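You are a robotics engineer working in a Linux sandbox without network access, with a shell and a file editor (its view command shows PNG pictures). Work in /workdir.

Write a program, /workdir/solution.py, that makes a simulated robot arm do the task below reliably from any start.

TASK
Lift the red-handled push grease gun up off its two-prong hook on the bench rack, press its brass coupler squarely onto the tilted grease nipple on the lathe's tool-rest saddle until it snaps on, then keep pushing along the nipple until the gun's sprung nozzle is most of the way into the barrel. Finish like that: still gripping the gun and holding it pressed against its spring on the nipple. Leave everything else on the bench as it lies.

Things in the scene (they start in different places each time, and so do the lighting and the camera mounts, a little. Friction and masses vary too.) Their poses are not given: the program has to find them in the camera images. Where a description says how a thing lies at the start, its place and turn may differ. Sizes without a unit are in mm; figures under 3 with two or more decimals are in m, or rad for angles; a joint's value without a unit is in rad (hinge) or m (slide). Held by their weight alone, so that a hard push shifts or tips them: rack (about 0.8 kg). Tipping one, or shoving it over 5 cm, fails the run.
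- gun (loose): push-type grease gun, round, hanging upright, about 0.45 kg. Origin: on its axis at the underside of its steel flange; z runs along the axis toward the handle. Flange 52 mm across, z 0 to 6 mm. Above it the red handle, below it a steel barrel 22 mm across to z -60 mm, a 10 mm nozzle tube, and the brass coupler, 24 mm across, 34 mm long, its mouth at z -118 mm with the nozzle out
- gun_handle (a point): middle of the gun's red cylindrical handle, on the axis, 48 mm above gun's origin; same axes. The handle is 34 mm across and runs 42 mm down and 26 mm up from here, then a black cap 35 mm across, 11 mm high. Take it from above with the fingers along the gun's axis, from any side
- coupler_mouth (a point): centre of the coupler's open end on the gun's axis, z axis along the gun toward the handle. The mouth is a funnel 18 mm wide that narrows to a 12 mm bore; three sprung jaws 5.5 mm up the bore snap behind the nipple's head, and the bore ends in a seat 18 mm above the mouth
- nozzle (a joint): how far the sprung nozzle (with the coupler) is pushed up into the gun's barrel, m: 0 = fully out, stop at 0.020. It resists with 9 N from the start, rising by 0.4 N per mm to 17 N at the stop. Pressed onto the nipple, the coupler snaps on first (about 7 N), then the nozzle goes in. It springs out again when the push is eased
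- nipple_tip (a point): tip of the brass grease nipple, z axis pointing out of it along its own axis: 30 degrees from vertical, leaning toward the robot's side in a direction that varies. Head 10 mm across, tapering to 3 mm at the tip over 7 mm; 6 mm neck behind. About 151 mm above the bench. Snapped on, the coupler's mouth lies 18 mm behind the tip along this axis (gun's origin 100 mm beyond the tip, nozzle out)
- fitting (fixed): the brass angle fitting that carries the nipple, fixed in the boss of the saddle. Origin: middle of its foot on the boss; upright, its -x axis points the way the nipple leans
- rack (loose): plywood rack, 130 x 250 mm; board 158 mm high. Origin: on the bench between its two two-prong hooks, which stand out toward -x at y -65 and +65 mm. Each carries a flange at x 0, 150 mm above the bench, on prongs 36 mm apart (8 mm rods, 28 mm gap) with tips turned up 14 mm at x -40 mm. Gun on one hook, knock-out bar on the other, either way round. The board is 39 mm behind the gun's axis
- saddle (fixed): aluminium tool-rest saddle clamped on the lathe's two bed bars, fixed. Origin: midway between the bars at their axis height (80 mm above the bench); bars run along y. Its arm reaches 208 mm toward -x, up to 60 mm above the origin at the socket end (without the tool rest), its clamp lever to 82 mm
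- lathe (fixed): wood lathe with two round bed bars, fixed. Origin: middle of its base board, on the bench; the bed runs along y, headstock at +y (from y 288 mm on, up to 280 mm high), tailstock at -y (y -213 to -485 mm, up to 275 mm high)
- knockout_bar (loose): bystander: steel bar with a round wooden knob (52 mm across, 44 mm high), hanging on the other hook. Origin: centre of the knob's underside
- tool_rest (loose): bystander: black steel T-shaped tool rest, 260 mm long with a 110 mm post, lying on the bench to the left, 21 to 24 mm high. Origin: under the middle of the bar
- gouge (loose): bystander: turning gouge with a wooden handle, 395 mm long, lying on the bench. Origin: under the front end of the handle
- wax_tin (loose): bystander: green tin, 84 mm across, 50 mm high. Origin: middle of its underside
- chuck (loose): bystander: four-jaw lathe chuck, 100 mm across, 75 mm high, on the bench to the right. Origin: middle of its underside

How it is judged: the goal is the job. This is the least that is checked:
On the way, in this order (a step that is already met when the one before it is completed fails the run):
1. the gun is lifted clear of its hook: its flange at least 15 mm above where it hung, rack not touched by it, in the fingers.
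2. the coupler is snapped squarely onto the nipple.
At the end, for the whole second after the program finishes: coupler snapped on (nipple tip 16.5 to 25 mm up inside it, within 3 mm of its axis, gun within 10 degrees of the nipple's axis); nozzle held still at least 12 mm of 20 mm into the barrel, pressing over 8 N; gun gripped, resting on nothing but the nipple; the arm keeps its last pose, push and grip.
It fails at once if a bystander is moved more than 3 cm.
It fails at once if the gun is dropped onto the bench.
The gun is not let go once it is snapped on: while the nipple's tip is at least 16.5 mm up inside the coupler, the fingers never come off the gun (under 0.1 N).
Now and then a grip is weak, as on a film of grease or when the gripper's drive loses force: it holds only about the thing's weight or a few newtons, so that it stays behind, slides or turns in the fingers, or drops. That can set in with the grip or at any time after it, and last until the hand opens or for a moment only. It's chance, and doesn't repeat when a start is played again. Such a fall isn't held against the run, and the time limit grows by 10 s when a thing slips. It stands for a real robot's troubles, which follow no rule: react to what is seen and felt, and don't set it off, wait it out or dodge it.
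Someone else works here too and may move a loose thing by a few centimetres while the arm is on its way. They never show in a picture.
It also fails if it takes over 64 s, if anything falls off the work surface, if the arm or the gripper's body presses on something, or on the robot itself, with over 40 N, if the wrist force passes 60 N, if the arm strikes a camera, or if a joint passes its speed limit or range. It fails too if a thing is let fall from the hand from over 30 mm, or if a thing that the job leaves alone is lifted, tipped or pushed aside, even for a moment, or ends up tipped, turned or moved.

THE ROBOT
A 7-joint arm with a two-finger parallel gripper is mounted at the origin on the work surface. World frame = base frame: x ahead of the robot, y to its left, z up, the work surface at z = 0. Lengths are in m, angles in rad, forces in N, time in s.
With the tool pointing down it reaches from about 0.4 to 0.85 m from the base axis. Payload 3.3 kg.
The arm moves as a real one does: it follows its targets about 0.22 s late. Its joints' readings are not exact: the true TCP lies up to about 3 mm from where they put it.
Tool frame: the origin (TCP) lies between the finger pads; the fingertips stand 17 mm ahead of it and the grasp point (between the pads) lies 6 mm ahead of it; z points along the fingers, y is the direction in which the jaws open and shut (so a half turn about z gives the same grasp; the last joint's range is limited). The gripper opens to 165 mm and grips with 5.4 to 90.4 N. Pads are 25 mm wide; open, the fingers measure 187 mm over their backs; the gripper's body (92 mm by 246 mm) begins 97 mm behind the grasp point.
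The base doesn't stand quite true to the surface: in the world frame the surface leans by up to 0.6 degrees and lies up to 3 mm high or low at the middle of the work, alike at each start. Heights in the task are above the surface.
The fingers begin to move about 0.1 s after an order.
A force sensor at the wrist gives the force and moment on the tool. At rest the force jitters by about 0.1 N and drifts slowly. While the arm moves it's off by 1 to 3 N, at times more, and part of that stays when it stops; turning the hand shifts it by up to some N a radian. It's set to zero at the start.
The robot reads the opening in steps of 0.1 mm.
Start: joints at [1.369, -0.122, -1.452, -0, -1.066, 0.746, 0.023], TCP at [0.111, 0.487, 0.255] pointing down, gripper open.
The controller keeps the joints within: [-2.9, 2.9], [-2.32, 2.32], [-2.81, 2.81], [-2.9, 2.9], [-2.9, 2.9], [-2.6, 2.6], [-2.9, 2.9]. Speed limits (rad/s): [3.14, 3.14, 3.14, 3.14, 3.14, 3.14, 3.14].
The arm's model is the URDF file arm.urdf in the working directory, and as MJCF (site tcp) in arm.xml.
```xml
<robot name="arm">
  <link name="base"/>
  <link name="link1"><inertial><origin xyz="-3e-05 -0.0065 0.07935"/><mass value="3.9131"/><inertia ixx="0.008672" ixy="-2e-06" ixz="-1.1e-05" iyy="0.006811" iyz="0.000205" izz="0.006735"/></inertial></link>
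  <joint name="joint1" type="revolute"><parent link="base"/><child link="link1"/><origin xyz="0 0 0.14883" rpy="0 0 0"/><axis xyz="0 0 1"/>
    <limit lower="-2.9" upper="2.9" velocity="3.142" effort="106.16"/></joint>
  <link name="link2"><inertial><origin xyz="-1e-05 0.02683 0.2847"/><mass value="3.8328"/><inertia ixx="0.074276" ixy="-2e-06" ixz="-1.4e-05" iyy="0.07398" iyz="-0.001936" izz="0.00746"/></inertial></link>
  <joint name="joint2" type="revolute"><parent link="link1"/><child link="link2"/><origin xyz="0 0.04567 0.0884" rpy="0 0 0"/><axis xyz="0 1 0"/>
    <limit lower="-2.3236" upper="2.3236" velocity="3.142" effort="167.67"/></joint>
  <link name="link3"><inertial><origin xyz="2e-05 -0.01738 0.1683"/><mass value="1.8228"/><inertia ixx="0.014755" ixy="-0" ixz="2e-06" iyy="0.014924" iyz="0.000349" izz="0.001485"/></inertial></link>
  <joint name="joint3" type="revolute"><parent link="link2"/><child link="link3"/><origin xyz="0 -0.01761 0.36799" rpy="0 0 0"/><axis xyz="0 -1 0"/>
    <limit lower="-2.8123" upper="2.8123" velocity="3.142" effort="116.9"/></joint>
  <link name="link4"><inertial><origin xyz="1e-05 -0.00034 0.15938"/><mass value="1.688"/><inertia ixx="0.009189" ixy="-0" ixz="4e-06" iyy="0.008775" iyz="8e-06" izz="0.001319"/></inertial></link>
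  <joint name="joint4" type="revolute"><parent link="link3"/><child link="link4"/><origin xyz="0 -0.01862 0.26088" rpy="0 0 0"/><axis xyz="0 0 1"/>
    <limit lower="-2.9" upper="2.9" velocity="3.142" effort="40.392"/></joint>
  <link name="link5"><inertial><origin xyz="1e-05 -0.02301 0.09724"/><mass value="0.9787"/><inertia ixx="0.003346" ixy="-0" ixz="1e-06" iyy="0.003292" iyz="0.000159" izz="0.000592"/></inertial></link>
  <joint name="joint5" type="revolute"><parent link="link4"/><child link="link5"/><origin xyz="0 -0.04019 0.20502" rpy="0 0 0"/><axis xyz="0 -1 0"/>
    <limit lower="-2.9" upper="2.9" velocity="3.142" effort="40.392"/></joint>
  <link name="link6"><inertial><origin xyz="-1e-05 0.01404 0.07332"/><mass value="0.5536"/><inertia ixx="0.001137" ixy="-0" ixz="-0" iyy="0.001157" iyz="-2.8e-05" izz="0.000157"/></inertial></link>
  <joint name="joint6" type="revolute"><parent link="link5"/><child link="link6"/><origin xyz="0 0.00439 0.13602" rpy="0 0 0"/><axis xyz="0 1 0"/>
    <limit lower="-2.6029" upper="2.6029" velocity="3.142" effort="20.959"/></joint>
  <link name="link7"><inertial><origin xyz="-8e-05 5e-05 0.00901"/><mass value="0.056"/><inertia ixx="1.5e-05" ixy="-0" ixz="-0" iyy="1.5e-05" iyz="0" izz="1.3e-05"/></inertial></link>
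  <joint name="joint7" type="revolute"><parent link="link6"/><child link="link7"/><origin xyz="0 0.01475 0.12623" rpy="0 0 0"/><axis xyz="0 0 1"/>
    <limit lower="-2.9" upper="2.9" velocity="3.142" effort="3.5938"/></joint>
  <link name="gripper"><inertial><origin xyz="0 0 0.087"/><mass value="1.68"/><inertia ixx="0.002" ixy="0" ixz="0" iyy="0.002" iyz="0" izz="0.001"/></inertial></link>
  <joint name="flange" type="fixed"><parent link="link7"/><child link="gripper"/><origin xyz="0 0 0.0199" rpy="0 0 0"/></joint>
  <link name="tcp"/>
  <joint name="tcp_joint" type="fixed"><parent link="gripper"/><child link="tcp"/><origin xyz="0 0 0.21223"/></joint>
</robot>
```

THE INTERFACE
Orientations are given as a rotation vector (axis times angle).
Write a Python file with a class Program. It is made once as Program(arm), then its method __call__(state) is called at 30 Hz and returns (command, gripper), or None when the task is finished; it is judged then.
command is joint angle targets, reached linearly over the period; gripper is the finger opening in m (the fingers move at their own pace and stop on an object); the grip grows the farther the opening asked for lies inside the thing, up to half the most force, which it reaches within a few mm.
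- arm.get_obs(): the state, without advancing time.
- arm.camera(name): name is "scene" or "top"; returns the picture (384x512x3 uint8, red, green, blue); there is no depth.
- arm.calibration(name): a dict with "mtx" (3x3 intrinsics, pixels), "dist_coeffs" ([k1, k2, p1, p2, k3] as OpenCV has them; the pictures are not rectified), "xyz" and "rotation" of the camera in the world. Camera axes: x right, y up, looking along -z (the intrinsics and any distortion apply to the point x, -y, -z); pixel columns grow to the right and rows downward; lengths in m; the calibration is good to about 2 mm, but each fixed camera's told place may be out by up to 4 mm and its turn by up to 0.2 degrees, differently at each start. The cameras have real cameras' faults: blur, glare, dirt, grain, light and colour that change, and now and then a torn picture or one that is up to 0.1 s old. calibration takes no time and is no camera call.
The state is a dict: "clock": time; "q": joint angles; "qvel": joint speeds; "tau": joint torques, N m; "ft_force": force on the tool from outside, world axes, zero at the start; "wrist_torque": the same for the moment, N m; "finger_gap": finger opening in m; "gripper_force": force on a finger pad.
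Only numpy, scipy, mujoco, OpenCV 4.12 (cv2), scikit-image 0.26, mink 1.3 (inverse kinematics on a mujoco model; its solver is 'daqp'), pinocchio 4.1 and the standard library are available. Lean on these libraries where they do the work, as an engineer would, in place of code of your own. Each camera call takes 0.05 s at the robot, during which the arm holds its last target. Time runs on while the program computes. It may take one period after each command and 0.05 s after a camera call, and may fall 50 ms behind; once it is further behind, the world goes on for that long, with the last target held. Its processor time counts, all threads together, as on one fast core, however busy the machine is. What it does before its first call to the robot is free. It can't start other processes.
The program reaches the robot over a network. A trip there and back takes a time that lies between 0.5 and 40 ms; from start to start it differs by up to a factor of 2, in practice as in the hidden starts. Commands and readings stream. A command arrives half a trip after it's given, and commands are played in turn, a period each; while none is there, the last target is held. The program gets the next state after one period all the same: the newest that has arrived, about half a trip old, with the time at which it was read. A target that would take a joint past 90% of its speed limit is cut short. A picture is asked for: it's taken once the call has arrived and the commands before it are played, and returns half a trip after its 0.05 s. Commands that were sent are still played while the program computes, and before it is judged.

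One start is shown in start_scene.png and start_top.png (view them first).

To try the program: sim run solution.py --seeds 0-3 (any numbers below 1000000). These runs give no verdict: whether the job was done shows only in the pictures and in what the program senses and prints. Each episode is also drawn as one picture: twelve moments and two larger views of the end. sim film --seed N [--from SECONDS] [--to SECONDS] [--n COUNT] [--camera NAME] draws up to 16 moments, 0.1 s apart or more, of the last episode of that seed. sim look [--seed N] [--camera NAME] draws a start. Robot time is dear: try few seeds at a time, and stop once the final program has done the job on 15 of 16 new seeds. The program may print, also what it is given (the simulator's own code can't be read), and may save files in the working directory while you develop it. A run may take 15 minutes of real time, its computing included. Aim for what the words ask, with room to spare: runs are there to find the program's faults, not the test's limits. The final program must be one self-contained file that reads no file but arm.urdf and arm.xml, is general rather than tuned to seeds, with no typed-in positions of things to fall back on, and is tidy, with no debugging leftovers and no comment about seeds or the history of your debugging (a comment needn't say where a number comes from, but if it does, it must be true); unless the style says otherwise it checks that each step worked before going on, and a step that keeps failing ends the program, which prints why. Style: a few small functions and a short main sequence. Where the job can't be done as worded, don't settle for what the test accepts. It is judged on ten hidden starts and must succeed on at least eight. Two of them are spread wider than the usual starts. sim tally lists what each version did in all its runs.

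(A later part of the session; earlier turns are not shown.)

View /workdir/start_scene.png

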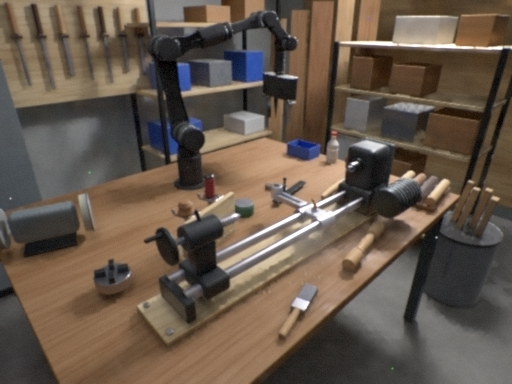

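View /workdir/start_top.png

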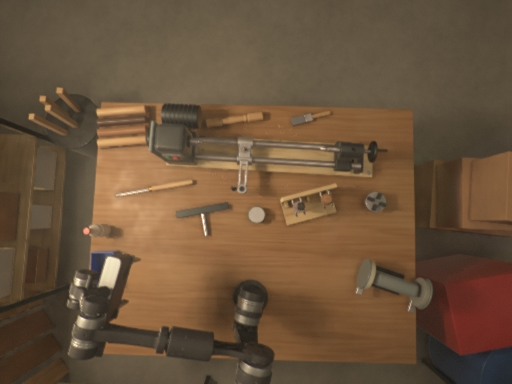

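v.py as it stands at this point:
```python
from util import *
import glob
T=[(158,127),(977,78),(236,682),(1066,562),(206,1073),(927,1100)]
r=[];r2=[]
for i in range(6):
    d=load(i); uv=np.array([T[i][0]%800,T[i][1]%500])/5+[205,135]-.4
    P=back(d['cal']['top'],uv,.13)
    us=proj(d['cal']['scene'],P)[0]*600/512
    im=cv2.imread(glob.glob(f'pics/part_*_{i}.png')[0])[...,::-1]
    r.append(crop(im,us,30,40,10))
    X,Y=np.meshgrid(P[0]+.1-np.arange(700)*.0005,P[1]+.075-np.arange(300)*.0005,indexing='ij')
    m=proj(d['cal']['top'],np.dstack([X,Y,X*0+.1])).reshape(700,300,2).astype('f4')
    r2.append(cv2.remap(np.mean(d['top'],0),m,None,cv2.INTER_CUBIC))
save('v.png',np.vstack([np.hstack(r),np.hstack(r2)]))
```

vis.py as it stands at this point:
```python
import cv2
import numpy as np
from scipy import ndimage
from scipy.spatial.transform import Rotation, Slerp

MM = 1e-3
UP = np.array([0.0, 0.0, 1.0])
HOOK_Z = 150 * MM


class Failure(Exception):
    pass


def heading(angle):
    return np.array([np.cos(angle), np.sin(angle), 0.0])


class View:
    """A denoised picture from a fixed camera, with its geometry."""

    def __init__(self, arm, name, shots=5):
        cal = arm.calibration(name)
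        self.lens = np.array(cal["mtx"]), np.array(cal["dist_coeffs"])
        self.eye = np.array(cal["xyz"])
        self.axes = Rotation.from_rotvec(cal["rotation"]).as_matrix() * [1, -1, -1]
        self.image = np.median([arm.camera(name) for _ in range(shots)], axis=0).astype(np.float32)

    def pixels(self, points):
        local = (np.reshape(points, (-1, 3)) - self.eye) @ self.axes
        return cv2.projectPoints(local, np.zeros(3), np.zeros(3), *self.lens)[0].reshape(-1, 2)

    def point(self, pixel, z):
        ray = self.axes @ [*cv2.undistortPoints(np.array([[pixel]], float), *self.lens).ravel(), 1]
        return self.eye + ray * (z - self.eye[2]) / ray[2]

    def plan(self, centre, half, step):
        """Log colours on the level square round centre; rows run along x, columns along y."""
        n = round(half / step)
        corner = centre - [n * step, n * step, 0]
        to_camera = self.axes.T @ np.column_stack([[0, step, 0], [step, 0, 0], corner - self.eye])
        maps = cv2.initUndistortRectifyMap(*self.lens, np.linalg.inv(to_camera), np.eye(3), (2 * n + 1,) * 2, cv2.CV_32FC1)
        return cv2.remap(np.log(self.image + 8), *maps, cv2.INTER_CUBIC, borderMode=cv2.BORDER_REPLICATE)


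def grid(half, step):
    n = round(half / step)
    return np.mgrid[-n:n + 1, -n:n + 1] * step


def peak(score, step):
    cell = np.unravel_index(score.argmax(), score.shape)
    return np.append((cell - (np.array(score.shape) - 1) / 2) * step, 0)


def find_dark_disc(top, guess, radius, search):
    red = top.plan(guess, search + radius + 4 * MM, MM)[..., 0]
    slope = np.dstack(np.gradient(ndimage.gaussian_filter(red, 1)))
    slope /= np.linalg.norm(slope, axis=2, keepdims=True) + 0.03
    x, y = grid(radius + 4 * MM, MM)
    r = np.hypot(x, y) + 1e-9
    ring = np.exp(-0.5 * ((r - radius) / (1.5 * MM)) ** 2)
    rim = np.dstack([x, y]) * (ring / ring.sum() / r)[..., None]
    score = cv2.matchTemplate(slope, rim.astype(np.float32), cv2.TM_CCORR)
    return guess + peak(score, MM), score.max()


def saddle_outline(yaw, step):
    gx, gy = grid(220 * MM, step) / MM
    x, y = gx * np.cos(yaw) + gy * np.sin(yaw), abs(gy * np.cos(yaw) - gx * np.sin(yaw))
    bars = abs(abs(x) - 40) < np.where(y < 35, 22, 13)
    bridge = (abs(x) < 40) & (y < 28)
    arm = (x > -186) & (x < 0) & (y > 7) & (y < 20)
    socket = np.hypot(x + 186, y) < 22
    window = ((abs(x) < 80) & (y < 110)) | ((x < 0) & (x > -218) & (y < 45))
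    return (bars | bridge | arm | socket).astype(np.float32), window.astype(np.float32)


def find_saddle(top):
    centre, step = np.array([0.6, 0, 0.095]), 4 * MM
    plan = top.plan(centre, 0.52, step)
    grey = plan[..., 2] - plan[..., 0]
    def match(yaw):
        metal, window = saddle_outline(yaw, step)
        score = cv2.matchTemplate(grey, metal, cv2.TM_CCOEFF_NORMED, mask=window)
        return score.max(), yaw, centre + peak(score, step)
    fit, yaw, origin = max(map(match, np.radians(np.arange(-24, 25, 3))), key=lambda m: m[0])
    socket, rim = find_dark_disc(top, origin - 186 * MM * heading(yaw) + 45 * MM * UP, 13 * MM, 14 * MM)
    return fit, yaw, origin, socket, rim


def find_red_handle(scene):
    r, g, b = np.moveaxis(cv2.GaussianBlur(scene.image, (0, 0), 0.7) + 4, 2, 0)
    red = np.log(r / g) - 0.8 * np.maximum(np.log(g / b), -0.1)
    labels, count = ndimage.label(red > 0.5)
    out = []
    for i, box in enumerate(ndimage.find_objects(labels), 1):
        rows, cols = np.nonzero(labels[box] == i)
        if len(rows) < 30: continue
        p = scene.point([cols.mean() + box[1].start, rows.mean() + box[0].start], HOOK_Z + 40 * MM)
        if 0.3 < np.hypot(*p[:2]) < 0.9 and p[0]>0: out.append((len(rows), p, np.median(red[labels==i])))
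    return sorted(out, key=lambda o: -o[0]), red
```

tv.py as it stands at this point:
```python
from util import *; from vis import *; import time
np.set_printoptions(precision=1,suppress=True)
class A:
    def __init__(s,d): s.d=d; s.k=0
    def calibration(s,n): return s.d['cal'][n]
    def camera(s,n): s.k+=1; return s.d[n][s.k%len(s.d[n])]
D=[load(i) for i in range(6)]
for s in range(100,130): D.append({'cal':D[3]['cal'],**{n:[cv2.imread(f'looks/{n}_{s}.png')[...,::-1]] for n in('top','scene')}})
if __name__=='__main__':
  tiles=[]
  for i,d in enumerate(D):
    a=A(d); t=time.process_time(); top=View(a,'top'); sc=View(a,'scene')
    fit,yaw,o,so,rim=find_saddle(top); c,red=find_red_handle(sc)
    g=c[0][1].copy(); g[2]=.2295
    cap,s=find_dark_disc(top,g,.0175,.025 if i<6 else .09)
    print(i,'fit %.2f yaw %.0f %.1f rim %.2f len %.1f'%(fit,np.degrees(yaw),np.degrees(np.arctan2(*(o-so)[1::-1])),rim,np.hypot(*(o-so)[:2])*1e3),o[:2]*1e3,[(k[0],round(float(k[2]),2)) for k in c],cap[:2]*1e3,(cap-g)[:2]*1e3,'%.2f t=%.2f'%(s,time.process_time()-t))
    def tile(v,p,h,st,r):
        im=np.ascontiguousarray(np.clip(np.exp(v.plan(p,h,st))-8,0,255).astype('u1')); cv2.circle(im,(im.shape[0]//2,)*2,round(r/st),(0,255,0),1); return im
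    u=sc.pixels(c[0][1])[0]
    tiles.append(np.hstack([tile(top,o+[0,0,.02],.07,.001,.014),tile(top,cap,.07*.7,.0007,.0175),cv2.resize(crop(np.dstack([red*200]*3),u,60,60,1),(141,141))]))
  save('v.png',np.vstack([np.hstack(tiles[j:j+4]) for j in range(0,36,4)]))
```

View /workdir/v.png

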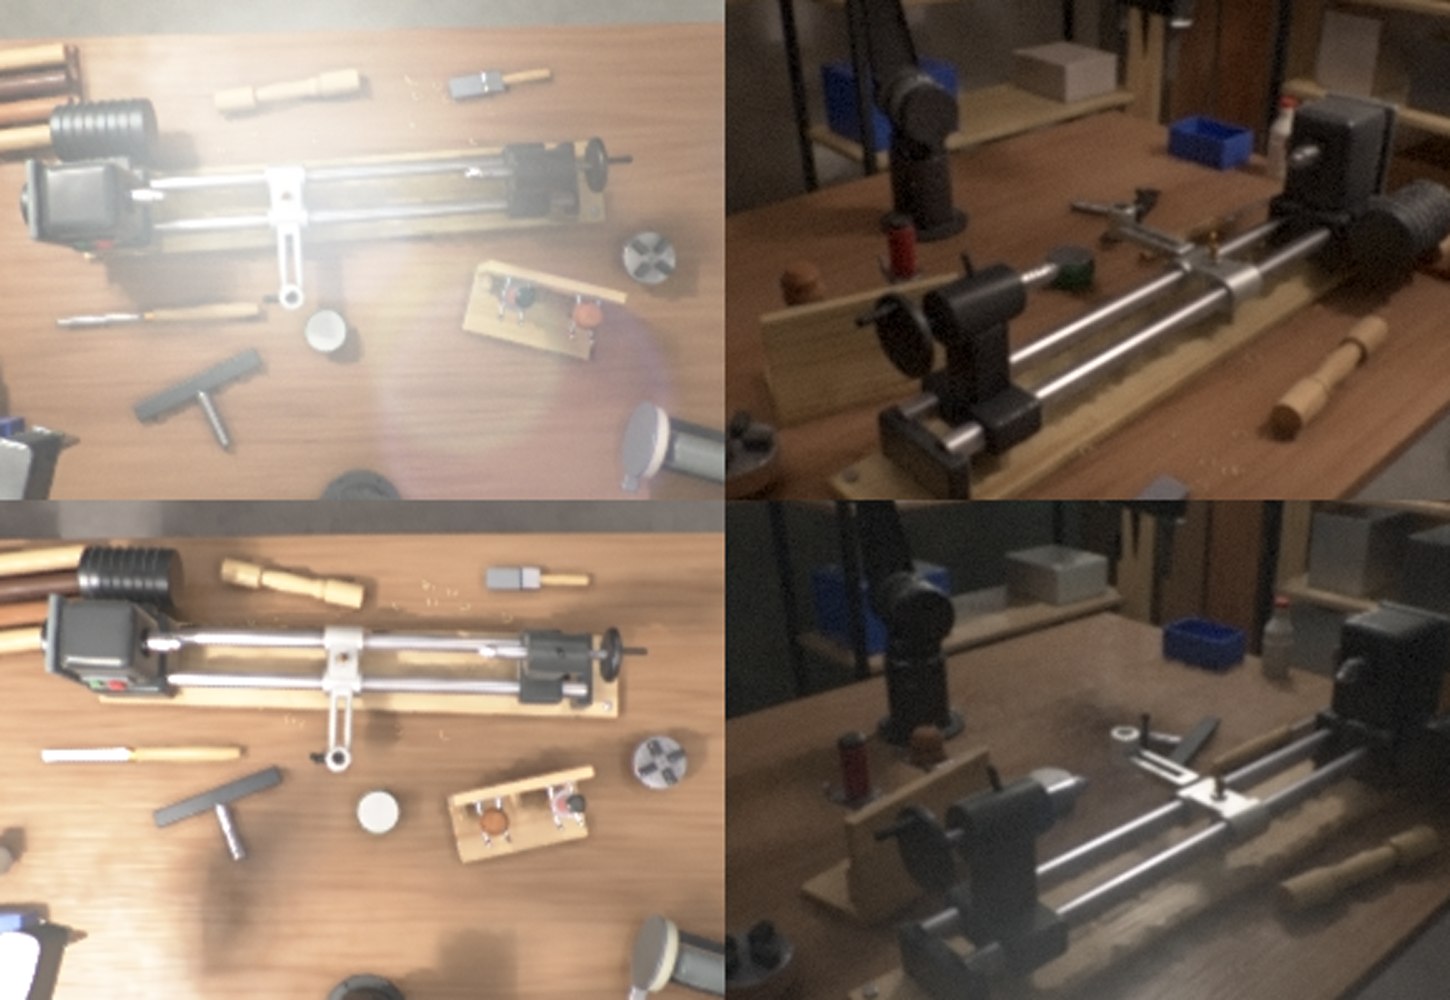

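```bash
cd /workdir; python - <<'E'
s=open('vis.py').read()
s=s[:s.index('def find_saddle')]+'''def find_saddle(top):
    """The saddle's origin and yaw, from its grey outline on the wood and the hole of its socket."""
    def match(centre, search, step, yaws):
        plan = top.plan(centre, 220 * MM + search, step)
        grey = plan[..., 2] - plan[..., 0]
        grey -= cv2.blur(grey, (round(0.16 / step) | 1,) * 2)
        outlines = [saddle_outline(yaw, step) for yaw in yaws]
        scores = [cv2.matchTemplate(grey, metal, cv2.TM_CCOEFF_NORMED, mask=window) for metal, window in outlines]
        best = np.argmax([score.max() for score in scores])
        return centre + peak(scores[best], step), yaws[best], scores[best].max()

    origin, yaw, _ = match(REACH_MIDDLE + 95 * MM * UP, 0.32, 5 * MM, np.radians(np.arange(-21, 22, 3)))
    origin, yaw, fit = match(origin, 8 * MM, 2 * MM, yaw + np.radians(np.arange(-2, 2.1, 0.5)))
    socket, rim = find_dark_disc(top, origin - 186 * MM * heading(yaw) + 45 * MM * UP, 13 * MM, 8 * MM)
    return fit, yaw, origin, socket, rim


def find_red_handle(scene, guess, search):
    """Where near guess, at its height, the scene picture is redder than to either side; and by how much."""
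    r, g, b = np.moveaxis(np.log(scene.image + 8), 2, 0)
    red = (r - g) - 0.8 * np.maximum(g - b, -0.05)
    for half, step in (search, 8 * MM), (16 * MM, MM):
        scale = scene.lens[0][0, 0] / ((guess - scene.eye) @ scene.axes[:, 2])
        core = ndimage.gaussian_filter(red, (18 * MM * scale, 9 * MM * scale))
        contrast = core - ndimage.gaussian_filter(core, 20 * MM * scale)
        x, y = grid(half, step)
        pixels = scene.pixels(guess + np.dstack([x, y, 0 * x]))
        score = ndimage.map_coordinates(contrast, pixels.T[::-1]).reshape(x.shape)
        guess = guess + peak(score, step)
    return guess, score.max(), contrast
'''
s=s.replace("HOOK_Z =","REACH_MIDDLE = np.array([0.6, 0.0, 0.0])\nHOOK_Z =")
open('vis.py','w').write(s)
s=open('tv.py').read()
s=s.replace("c,red=find_red_handle(sc)","h,c,red=find_red_handle(sc,np.array([.6,0,.19]),.65)").replace("c[0][1]","h").replace("[(k[0],round(float(k[2]),2)) for k in c]","(np.sort(red[100:][red[100:]==ndimage.maximum_filter(red,15)[100:]])[::-1][:2]*100),'%.3f'%c").replace("red*200","red*1000+50")
open('tv.py','w').write(s)
E
python tv.py
```

View /workdir/v.png

```text
0 fit 0.78 yaw -4 -2.6 rim 0.64 len 186.8 [655.  60.] [24.9  6.6] 0.250 [ 431. -350.] [12. -3.] 0.61 t=0.32
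1 fit 0.76 yaw 2 2.0 rim 0.65 len 187.0 [705.  53.] [26.1  5.9] 0.261 [ 518. -214.] [-15.  12.] 0.41 t=0.32
2 fit 0.78 yaw -3 -1.9 rim 0.68 len 186.9 [608.  -8.] [28.6  8.6] 0.289 [ 411. -284.] [ 6. -4.] 0.57 t=0.33
3 fit 0.84 yaw 0 1.1 rim 0.68 len 186.0 [697.  -6.] [30.  13.9] 0.301 [ 460. -285.] [-8.  2.] 0.58 t=0.29
4 fit 0.84 yaw -4 -2.6 rim 0.68 len 183.8 [710.  40.] [33.7  7.9] 0.337 [ 489. -371.] [ 3. -4.] 0.59 t=0.29
5 fit 0.84 yaw -2 -1.7 rim 0.66 len 185.0 [672.  90.] [35.1 12.4] 0.351 [ 472. -176.] [-4.  4.] 0.51 t=0.30
6 fit 0.83 yaw -0 0.1 rim 0.70 len 185.0 [642.  95.] [21.6  6.6] 0.216 [ 467. -383.] [-35.  58.] 0.51 t=0.28
7 fit 0.78 yaw 1 1.6 rim 0.68 len 190.0 [690. 141.] [33.5  7.4] 0.336 [ 454. -515.] [-7.  7.] 0.52 t=0.29
8 fit 0.84 yaw 1 2.0 rim 0.66 len 181.1 [683. 112.] [34.1 14. ] 0.342 [ 451. -178.] [-44.  80.] 0.63 t=0.30
9 fit 0.82 yaw 4 4.6 rim 0.68 len 187.1 [560. -30.] [31.8  7.8] 0.321 [ 357. -287.] [-34.  58.] 0.58 t=0.30
10 fit 0.81 yaw -2 -0.8 rim 0.71 len 188.9 [667. 169.] [29.3  9.9] 0.293 [ 394. -187.] [-13.  45.] 0.71 t=0.29
11 fit 0.82 yaw -0 0.7 rim 0.67 len 186.0 [655.  87.] [28.6  7.9] 0.286 [ 398. -184.] [-60.  40.] 0.66 t=0.29
12 fit 0.85 yaw 3 3.2 rim 0.68 len 182.1 [647.  30.] [32.5 12.7] 0.325 [ 426. -273.] [-14.  26.] 0.60 t=0.30
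13 fit 0.83 yaw 3 2.9 rim 0.68 len 183.0 [673.  50.] [32.9 11. ] 0.330 [ 473. -442.] [-15.  62.] 0.55 t=0.31
14 fit 0.84 yaw -2 -0.9 rim 0.71 len 185.0 [667. -33.] [32.5  8.9] 0.327 [ 463. -312.] [-43.  16.] 0.59 t=0.32
15 fit 0.83 yaw -1 0.2 rim 0.66 len 185.0 [657. 101.] [35.   9.5] 0.351 [ 427. -287.] [-35.  45.] 0.57 t=0.32
16 fit 0.81 yaw 1 1.9 rim 0.67 len 186.1 [555.  87.] [22.6  6.1] 0.226 [ 358. -286.] [-61.  29.] 0.59 t=0.29
17 fit 0.84 yaw 3 3.4 rim 0.67 len 186.2 [660. -15.] [31.6 10.3] 0.318 [ 369. -281.] [-40.  41.] 0.53 t=0.30
18 fit 0.83 yaw -2 -1.1 rim 0.69 len 186.9 [652. 135.] [32.   8.6] 0.320 [ 446. -243.] [ 9. 18.] 0.65 t=0.29
19 fit 0.81 yaw 2 2.2 rim 0.69 len 183.1 [613. 121.] [37.2 12.5] 0.373 [ 373. -181.] [-67.  27.] 0.64 t=0.28
20 fit 0.80 yaw 1 1.3 rim 0.67 len 189.0 [707.  41.] [37.4 11.3] 0.374 [ 488. -331.] [-41.  43.] 0.53 t=0.28
21 fit 0.77 yaw 4 4.6 rim 0.64 len 187.1 [672.  70.] [22.7  5. ] 0.229 [ 501. -308.] [-35.  52.] 0.52 t=0.30
22 fit 0.63 yaw 4 5.0 rim 0.42 len 189.2 [595. 146.] [36.9 10.6] 0.369 [ 414. -277.] [-7. 24.] 0.38 t=0.30
23 fit 0.83 yaw 1 1.3 rim 0.68 len 186.0 [680.   9.] [31.   9.3] 0.310 [ 424. -377.] [-52.  32.] 0.58 t=0.29
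24 fit 0.81 yaw 1 1.6 rim 0.61 len 185.0 [675.  60.] [28.9  9.4] 0.289 [ 369. -390.] [ 29. -11.] 0.57 t=0.28
25 fit 0.80 yaw -0 -0.5 rim 0.68 len 188.0 [668.  45.] [15.6  4.7] 0.156 [ 406. -364.] [-14.   4.] 0.60 t=0.29
26 fit 0.83 yaw 3 3.8 rim 0.69 len 184.2 [683.  58.] [32.3  7.8] 0.323 [ 500. -256.] [-17.  33.] 0.57 t=0.31
27 fit 0.83 yaw 3 2.8 rim 0.69 len 185.0 [653. 135.] [25.4  5.8] 0.255 [ 405. -260.] [-46.  38.] 0.60 t=0.33
28 fit 0.82 yaw 1 1.6 rim 0.68 len 183.0 [673.  74.] [8.4 4.8] 0.084 [ 475. -371.] [-2.  3.] 0.54 t=0.30
29 fit 0.80 yaw -2 -0.6 rim 0.69 len 182.9 [695.  67.] [8.3 6.5] 0.084 [492. 445.] [ 78. -90.] 0.22 t=0.28
30 fit 0.76 yaw 3 3.3 rim 0.65 len 185.1 [648. 175.] [23.9  7.4] 0.240 [ 447. -221.] [-34.   5.] 0.60 t=0.28
31 fit 0.82 yaw 0 1.1 rim 0.57 len 186.0 [697. 140.] [27.   8.6] 0.272 [ 474. -106.] [-56.  52.] 0.57 t=0.28
32 fit 0.79 yaw 4 4.6 rim 0.68 len 186.2 [623.   7.] [28.2  6.9] 0.284 [ 407. -343.] [25. 22.] 0.63 t=0.28
33 fit 0.77 yaw 3 3.0 rim 0.61 len 185.0 [615.  52.] [12.1 10. ] 0.122 [ 411. -180.] [-87.  57.] 0.52 t=0.28
34 fit 0.82 yaw 1 1.6 rim 0.69 len 186.0 [712.  87.] [10.8  8.2] 0.106 [1180.  632.] [ 38. -24.] 0.07 t=0.29
35 fit 0.84 yaw 4 5.1 rim 0.68 len 187.2 [587.  35.] [33.5 12.3] 0.336 [ 416. -415.] [-43.  29.] 0.54 t=0.28
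```

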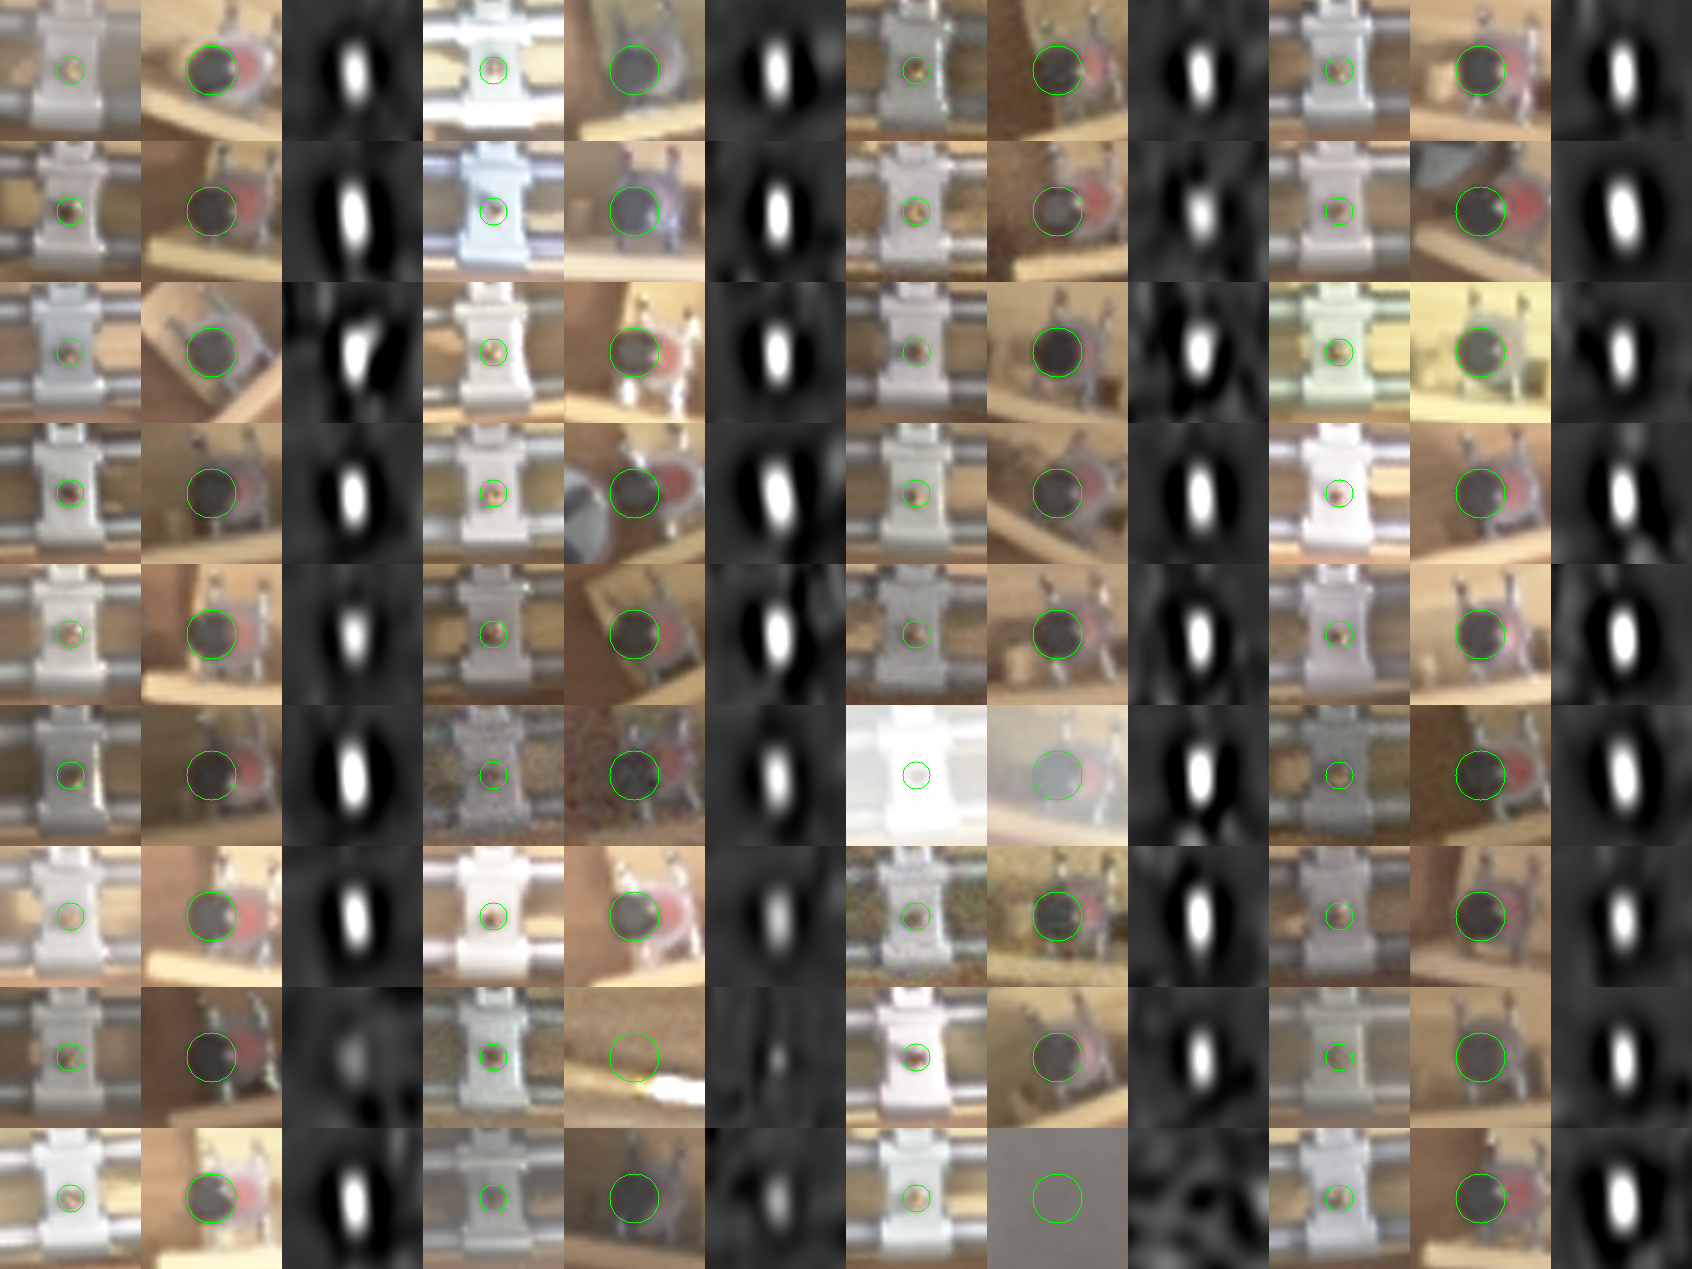

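```bash
cd /workdir; cat > v.py <<'E'
from tv import *
r=[]
for i in (28,29,33,34):
    a=A(D[i]); sc=View(a,'scene'); h,c,red=find_red_handle(sc,np.array([.6,0,.19]),.65)
    r.append(np.hstack([sc.image[130:280,100:350],np.dstack([red*2000+50]*3)[130:280,100:350],D[i]['top'][0][120:270,170:420]]))
save('v.png',cv2.resize(np.vstack(r),None,fx=2,fy=2))
for i,d in enumerate(D):
    top=View(A(d),'top'); t=time.process_time()
    radius=.0175
    red = top.plan(np.array([.55,0,.2295]), .6, .002)[..., 0]
    slope = np.dstack(np.gradient(red))/2
    slope /= np.linalg.norm(slope, axis=2, keepdims=True) + 0.03
    x, y = grid(radius + 4 * MM, .002); r = np.hypot(x, y) + 1e-9
    ring = np.exp(-0.5 * ((r - radius) / (1.5 * MM)) ** 2)
    sc = cv2.matchTemplate(slope, (np.dstack([x, y]) * (ring / ring.sum() / r)[..., None]).astype(np.float32), cv2.TM_CCORR)
    pk=np.argwhere((sc==ndimage.maximum_filter(sc,15))&(sc>.25)); pk=sorted(pk,key=lambda p:-sc[tuple(p)])[:4]
    print(i,[('%.2f'%sc[tuple(p)],((p-sc.shape[0]//2)*2+[550,0]).tolist()) for p in pk])
E
python v.py
```

View /workdir/v.png

```text
0 [('0.61', [432, -350]), ('0.55', [814, 376]), ('0.49', [214, 560]), ('0.49', [740, 254])]
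1 [('0.59', [698, -454]), ('0.43', [752, -458]), ('0.43', [586, -224]), ('0.43', [740, 10])]
2 [('0.59', [770, 338]), ('0.58', [558, -558]), ('0.57', [410, -284]), ('0.55', [614, -566])]
3 [('0.58', [672, -520]), ('0.58', [460, -286]), ('0.57', [836, 384]), ('0.54', [210, 556])]
4 [('0.58', [488, -370]), ('0.53', [660, -460]), ('0.51', [864, 290]), ('0.51', [866, 426])]
5 [('0.55', [632, -412]), ('0.51', [472, -176]), ('0.46', [826, 342]), ('0.45', [48, -54])]
6 [('0.54', [164, 578]), ('0.50', [718, 330]), ('0.50', [466, -382]), ('0.50', [616, -440])]
7 [('0.52', [204, 568]), ('0.52', [454, -514]), ('0.51', [674, -452]), ('0.50', [778, 6])]
8 [('0.62', [450, -178]), ('0.51', [724, -404]), ('0.50', [674, -400]), ('0.45', [168, 574])]
9 [('0.57', [358, -288]), ('0.56', [568, -504]), ('0.49', [620, -502]), ('0.48', [-18, -28])]
10 [('0.71', [394, -188]), ('0.54', [628, -394]), ('0.53', [796, -2]), ('0.48', [824, 512])]
11 [('0.66', [398, -184]), ('0.52', [632, -402]), ('0.48', [688, -404]), ('0.48', [798, 506])]
12 [('0.59', [426, -274]), ('0.56', [646, -442]), ('0.53', [782, 322]), ('0.53', [716, 452])]
13 [('0.55', [472, -442]), ('0.53', [724, -412]), ('0.48', [450, 240]), ('0.47', [722, 352])]
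14 [('0.59', [462, -312]), ('0.53', [634, -502]), ('0.52', [690, -508]), ('0.45', [792, -66])]
15 [('0.57', [626, -386]), ('0.56', [426, -286]), ('0.51', [40, -30]), ('0.50', [764, -6])]
16 [('0.60', [358, -286]), ('0.50', [700, 420]), ('0.50', [598, -492]), ('0.50', [546, -490])]
17 [('0.56', [656, -480]), ('0.55', [780, 426]), ('0.54', [164, 570]), ('0.52', [370, -282])]
18 [('0.64', [446, -242]), ('0.49', [304, 194]), ('0.47', [602, -392]), ('0.47', [656, -398])]
19 [('0.62', [374, -182]), ('0.55', [608, -466]), ('0.48', [664, -466]), ('0.48', [180, 550])]
20 [('0.56', [694, -508]), ('0.53', [170, 520]), ('0.53', [488, -332]), ('0.53', [848, 416])]
21 [('0.52', [502, -308]), ('0.45', [780, 4]), ('0.43', [678, -412]), ('0.43', [738, -410])]
22 [('0.38', [414, -278]), ('0.36', [148, 518]), ('0.35', [198, -540]), ('0.34', [166, 576])]
23 [('0.59', [660, -490]), ('0.57', [424, -376]), ('0.54', [162, 570]), ('0.53', [750, 290])]
24 [('0.57', [370, -390]), ('0.49', [660, -404]), ('0.44', [218, -560]), ('0.44', [794, -20])]
25 [('0.60', [406, -364]), ('0.55', [638, -420]), ('0.49', [816, 490]), ('0.44', [628, 82])]
26 [('0.57', [500, -256]), ('0.56', [806, 436]), ('0.56', [738, -476]), ('0.55', [172, 576])]
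27 [('0.59', [406, -260]), ('0.50', [704, -428]), ('0.48', [652, -428]), ('0.47', [364, 152])]
28 [('0.54', [476, -372]), ('0.54', [658, -446]), ('0.51', [482, -308]), ('0.50', [832, -18])]
29 [('0.51', [668, -488]), ('0.50', [788, 380]), ('0.49', [718, -498]), ('0.49', [788, 402])]
30 [('0.59', [448, -222]), ('0.50', [656, -414]), ('0.47', [712, -416]), ('0.45', [156, 502])]
31 [('0.57', [474, -106]), ('0.43', [736, -428]), ('0.41', [678, -424]), ('0.41', [800, 2])]
32 [('0.63', [406, -344]), ('0.52', [634, -458]), ('0.49', [676, 318]), ('0.47', [-14, -38])]
33 [('0.53', [410, -180]), ('0.51', [620, -478]), ('0.43', [670, -482]), ('0.40', [582, 88])]
34 [('0.59', [468, -354]), ('0.50', [690, -446]), ('0.50', [-14, -28]), ('0.48', [746, -450])]
35 [('0.53', [416, -416]), ('0.52', [608, -526]), ('0.46', [700, 390]), ('0.45', [378, 90])]
```

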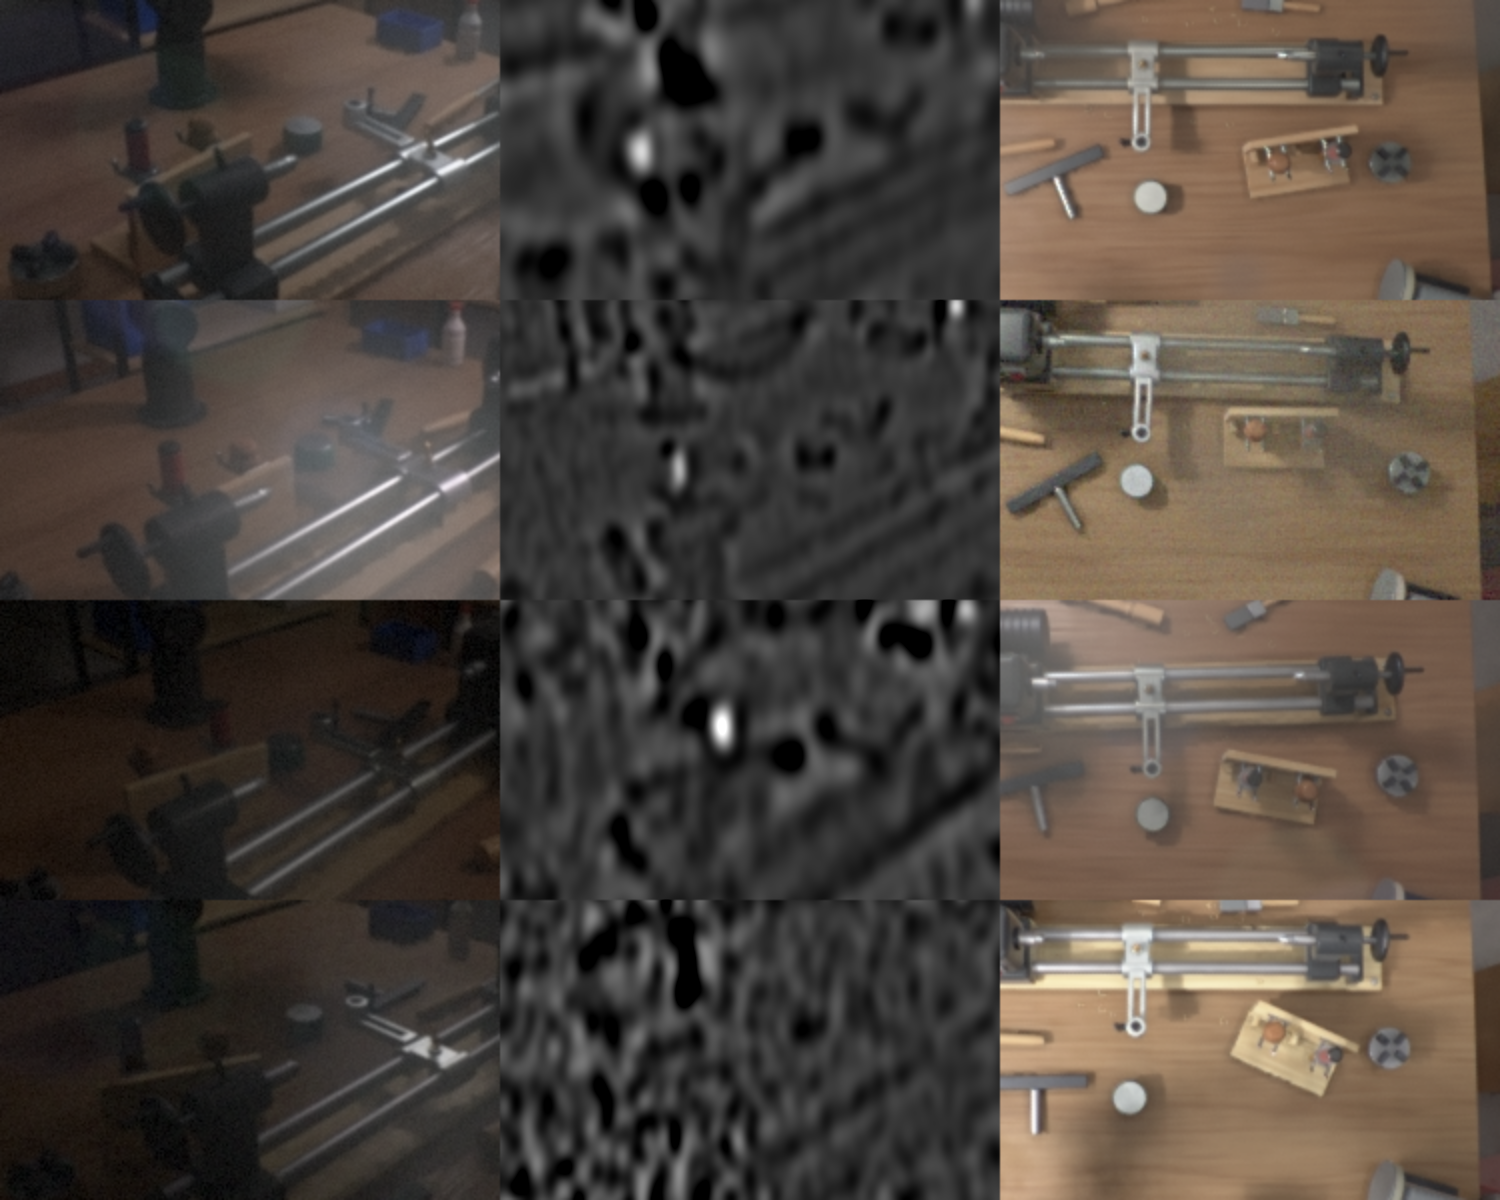

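```bash
cd /workdir; cat > rob.py <<'E'

import mink, mujoco
DT = 1 / 30

def pointing_down(yaw):
    """Tool orientation with the fingers down and the jaws moving along heading(yaw)."""
    return Rotation.from_matrix(np.column_stack([np.cross(heading(yaw), -UP), heading(yaw), -UP]))

class Hand:
    def __init__(self, arm):
        self.arm, self.state = arm, arm.get_obs()
        model = mujoco.MjModel.from_xml_path("arm.xml")
        self.target, self.actual = (mink.Configuration(model, np.array(self.state["q"])) for _ in range(2))
        self.reach = mink.FrameTask("tcp", "site", position_cost=1.0, orientation_cost=0.3)
        self.posture = mink.PostureTask(model, cost=1e-3, gain=0.02)
        self.posture.set_target(self.target.q)
        self.pos, self.rot = self.pose()
        self.opening = self.state["finger_gap"]

    def pose(self):
        self.actual.update(self.state["q"])
        tcp = self.actual.get_transform_frame_to_world("tcp", "site").as_matrix()
        return tcp[:3, 3] + 17 * MM * tcp[:3, 2], Rotation.from_matrix(tcp[:3, :3])

    def command(self):
        tcp = self.pos - self.rot.apply(17 * MM * UP)
        self.reach.set_target(mink.SE3.from_rotation_and_translation(mink.SO3.from_matrix(self.rot.as_matrix()), tcp))
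        for _ in range(3):
            self.target.integrate_inplace(mink.solve_ik(self.target, [self.reach, self.posture], DT, "daqp"), DT)
        return self.target.q, self.opening

    def wait(self, seconds):
        for _ in range(round(seconds / DT)): yield

    def move(self, pos, rot=None, speed=0.35):
        rot = self.rot if rot is None else rot
        start, turn = self.pos, Slerp([0, 1], Rotation.concatenate([self.rot, rot]))
        seconds = 0.25 + max(np.linalg.norm(pos - start) / speed, (rot * self.rot.inv()).magnitude() / 1.5)
        for phase in np.linspace(0, np.pi, round(seconds / DT) + 1)[1:]:
            share = (1 - np.cos(phase)) / 2
            self.pos, self.rot = start + share * (pos - start), turn(share)
            yield
E
cat > ex1.py <<'E'

import pickle
def main(h):
    fit,yaw,o,so,rim=find_saddle(View(h.arm,'top'))
    o=o*[1,1,0]; print(o,yaw); u=heading(yaw+np.pi/2); ex=heading(yaw)
    print(h.rot.as_matrix())
    h.opening=.05
    yield from h.move(np.array([.4,.3,.3]),pointing_down(2.2))
    yield from h.move(o-.005*ex+.18*UP,pointing_down(yaw+np.pi/2))
    def touch(u,ticks=0):
        yield from h.wait(.4)
        f0=h.state['ft_force'].copy()
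        while abs((h.state['ft_force']-f0)@u)<1.5 and h.opening>0 and h.state['gripper_force']<3:
            h.opening-=.0008; yield
        yield from h.wait(.2+ticks)
        f=(h.state['ft_force']-f0)@u; p=h.pose()[0]; g=h.state['finger_gap']
        print('z %.1f f %.1f grip %.1f gap %.1f cmd %.1f face %.2f err'%(p[2]*1e3,f,h.state['gripper_force'],g*1e3,h.opening*1e3,((p-o)@u+np.sign(f)*g/2)*1e3),((p-h.pos)*1e3).round(2))
        h.opening=.05
    for z in (.148,.144,.140,.136,.132,.126,.118):
        for s in(1,-1):
            yield from h.move(o-.005*ex+z*UP+s*.009*u)
            yield from touch(u)
    yield from h.move(o-.005*ex+.16*UP,pointing_down(yaw))
    for z in (.148,.144,.140,.136,.132,.126,.118):
        for s in(1,-1):
            yield from h.move(o-.006*ex+z*UP+s*.008*ex)
            yield from touch(ex)
class Program:
    def __init__(s,arm): s.h=Hand(arm); s.g=main(s.h); s.log=[]
    def __call__(s,st):
        s.h.state=st
        try: next(s.g)
        except StopIteration:
            pickle.dump(s.log,open('/workdir/data/log.pkl','wb')); return None
        s.log.append((dict(st),s.h.pose()[0],s.h.pos.copy(),s.h.opening))
        return s.h.command()
E
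cat vis.py rob.py ex1.py > exp.py; python -c "
from exp import *
class A:
    def get_obs(s): return {'q':np.array([1.369, -0.122, -1.452, -0, -1.066, 0.746, 0.023]),'finger_gap':.16}
h=Hand(A()); print(h.pos,h.rot.as_matrix().round(2))
for p,y in (([.4,.3,.3],2.2),([.7,0,.15],1.57),([.7,0,.15],0),([.36,-.2,.15],1.57),([.36,-.2,.33],1.57),([.72,0,.33],1.57),([.5,-.5,.35],1.57)):
    for _ in h.move(np.array(p),pointing_down(y)): q=h.command()[0]
    h.state['q']=q; print(q.round(2),h.pose()[0]-p)
" && sim run exp.py --seeds 0
```

```text
[0.11154881 0.48732976 0.23829885] [[-0.22 -0.97 -0.  ]
 [-0.97  0.22 -0.  ]
 [ 0.   -0.   -1.  ]]
[ 0.67 -0.1  -1.32 -0.   -1.08  0.84  0.04] [-2.05265331e-08  1.57773411e-08 -9.54524054e-09]
[ 0.02  0.38 -1.11 -0.   -0.84  0.82  0.02] [-5.02498139e-08  3.53983388e-08 -9.71033892e-09]
[ 0.02  0.38 -1.11 -0.   -0.84  0.82  1.59] [-4.95562998e-08 -6.06658218e-09 -9.70976841e-09]
[-0.48 -0.35 -1.8  -0.   -1.12  0.58 -0.48] [6.94053084e-08 8.03916601e-08 1.63239857e-08]
[-0.48 -0.3  -1.41 -0.   -1.19  0.84 -0.48] [ 5.53573631e-08  8.85005352e-08 -3.56622598e-09]
[ 0.02  0.47 -0.68 -0.   -0.79  1.2   0.02] [-1.35084257e-07  3.39684863e-08 -8.01123227e-08]
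[-0.77  0.45 -0.68 -0.   -0.79  1.23 -0.77] [-2.65092675e-08  1.35160612e-07 -8.07818024e-08]
seed 0: ran (59.55 s, 0.13 s of it while the program computed)
  peaks (forces smoothed over 0.04 s; joint_speed as a share of its limit): {'wrist_N': 6.9, 'joint_speed': 0.58}
  printed:
    [0.655 0.06  0.   ] -0.061086523819801536
    [[-2.23238560e-01 -9.74763682e-01 -5.55862589e-04]
     [-9.74760291e-01  2.23239249e-01 -2.57157840e-03]
     [ 2.63077158e-03 -3.22426797e-05 -9.99996539e-01]]
    z 148.1 f -2.1 grip 1.1 gap 12.5 cmd 12.4 face 1.25 err [-0.27 -1.47  0.06]
    z 148.0 f 3.6 grip 1.8 gap 21.4 cmd 21.2 face 5.87 err [-0.08  4.19  0.  ]
    z 144.1 f -2.6 grip 1.1 gap 18.9 cmd 18.8 face -2.37 err [-0.2  -1.9   0.08]
    z 144.0 f 3.6 grip 2.0 gap 21.4 cmd 21.2 face 6.45 err [0.01 4.76 0.01]
    z 140.0 f -2.4 grip 1.0 gap 19.7 cmd 19.6 face -2.62 err [-0.12 -1.76 -0.01]
    z 140.0 f 3.0 grip 1.6 gap 23.0 cmd 22.8 face 6.72 err [0.03 4.24 0.01]
    z 135.5 f 0.0 grip 0.0 gap 44.5 cmd 44.4 face 30.04 err [-0.31 -1.17 -0.47]
    z 136.0 f 0.1 grip 0.0 gap 27.7 cmd 27.6 face 7.19 err [-0.09  2.37  0.03]
    z 131.6 f -0.1 grip 0.0 gap 44.5 cmd 44.4 face -14.51 err [-0.25 -1.26 -0.4 ]
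    z 132.0 f 0.5 grip 0.0 gap 27.7 cmd 27.6 face 7.20 err [-0.09  2.38  0.02]
    z 125.9 f -1.8 grip 1.1 gap 34.9 cmd 34.8 face -11.31 err [-0.19 -2.83 -0.11]
    z 126.0 f 0.0 grip 0.0 gap 28.6 cmd 28.4 face 7.48 err [-0.1   2.21  0.01]
    z 118.0 f -2.3 grip 1.3 gap 37.3 cmd 37.2 face -12.83 err [-0.17 -3.18 -0.03]
    z 118.0 f -0.1 grip 0.0 gap 27.7 cmd 27.6 face -20.62 err [-0.11  2.22  0.01]
    z 147.9 f -4.9 grip 2.4 gap 24.5 cmd 24.4 face -13.33 err [-3.07  0.09 -0.1 ]
    z 148.6 f 3.3 grip 1.9 gap 6.9 cmd 6.8 face -9.63 err [0.9  0.01 0.63]
    z 143.9 f -4.5 grip 2.4 gap 24.5 cmd 24.4 face -13.99 err [-3.73  0.01 -0.11]
    z 144.4 f 4.8 grip 2.3 gap 14.1 cmd 14.0 face -5.49 err [ 1.45 -0.13  0.39]
    z 139.9 f -3.9 grip 2.0 gap 26.2 cmd 26.0 face -14.34 err [-3.24 -0.01 -0.08]
    z 140.2 f 5.3 grip 2.6 gap 14.2 cmd 14.0 face -5.10 err [ 1.79 -0.08  0.22]
    z 135.9 f -4.8 grip 2.3 gap 25.3 cmd 25.2 face -14.33 err [-3.68  0.01 -0.1 ]
    z 136.5 f 4.6 grip 2.3 gap 15.8 cmd 15.6 face -4.42 err [ 1.68 -0.16  0.53]
    z 131.9 f -4.0 grip 2.1 gap 26.2 cmd 26.0 face -14.45 err [-3.36 -0.05 -0.08]
    z 132.4 f 3.9 grip 2.1 gap 28.6 cmd 28.4 face 1.75 err [ 1.47 -0.09  0.39]
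    z 125.9 f -5.0 grip 2.5 gap 25.4 cmd 25.2 face -14.54 err [-3.83 -0.02 -0.11]
    z 126.1 f 5.7 grip 2.8 gap 31.8 cmd 31.6 face 3.69 err [1.79 0.05 0.13]
    z 117.9 f -4.5 grip 2.3 gap 25.3 cmd 25.2 face -14.21 err [-3.57 -0.1  -0.1 ]
    z 118.6 f 1.8 grip 1.2 gap 34.9 cmd 34.8 face 4.60 err [1.14 0.09 0.57]
seed 0 drawn, picture: /workdir/pics/film_7_0.png
1 run
```

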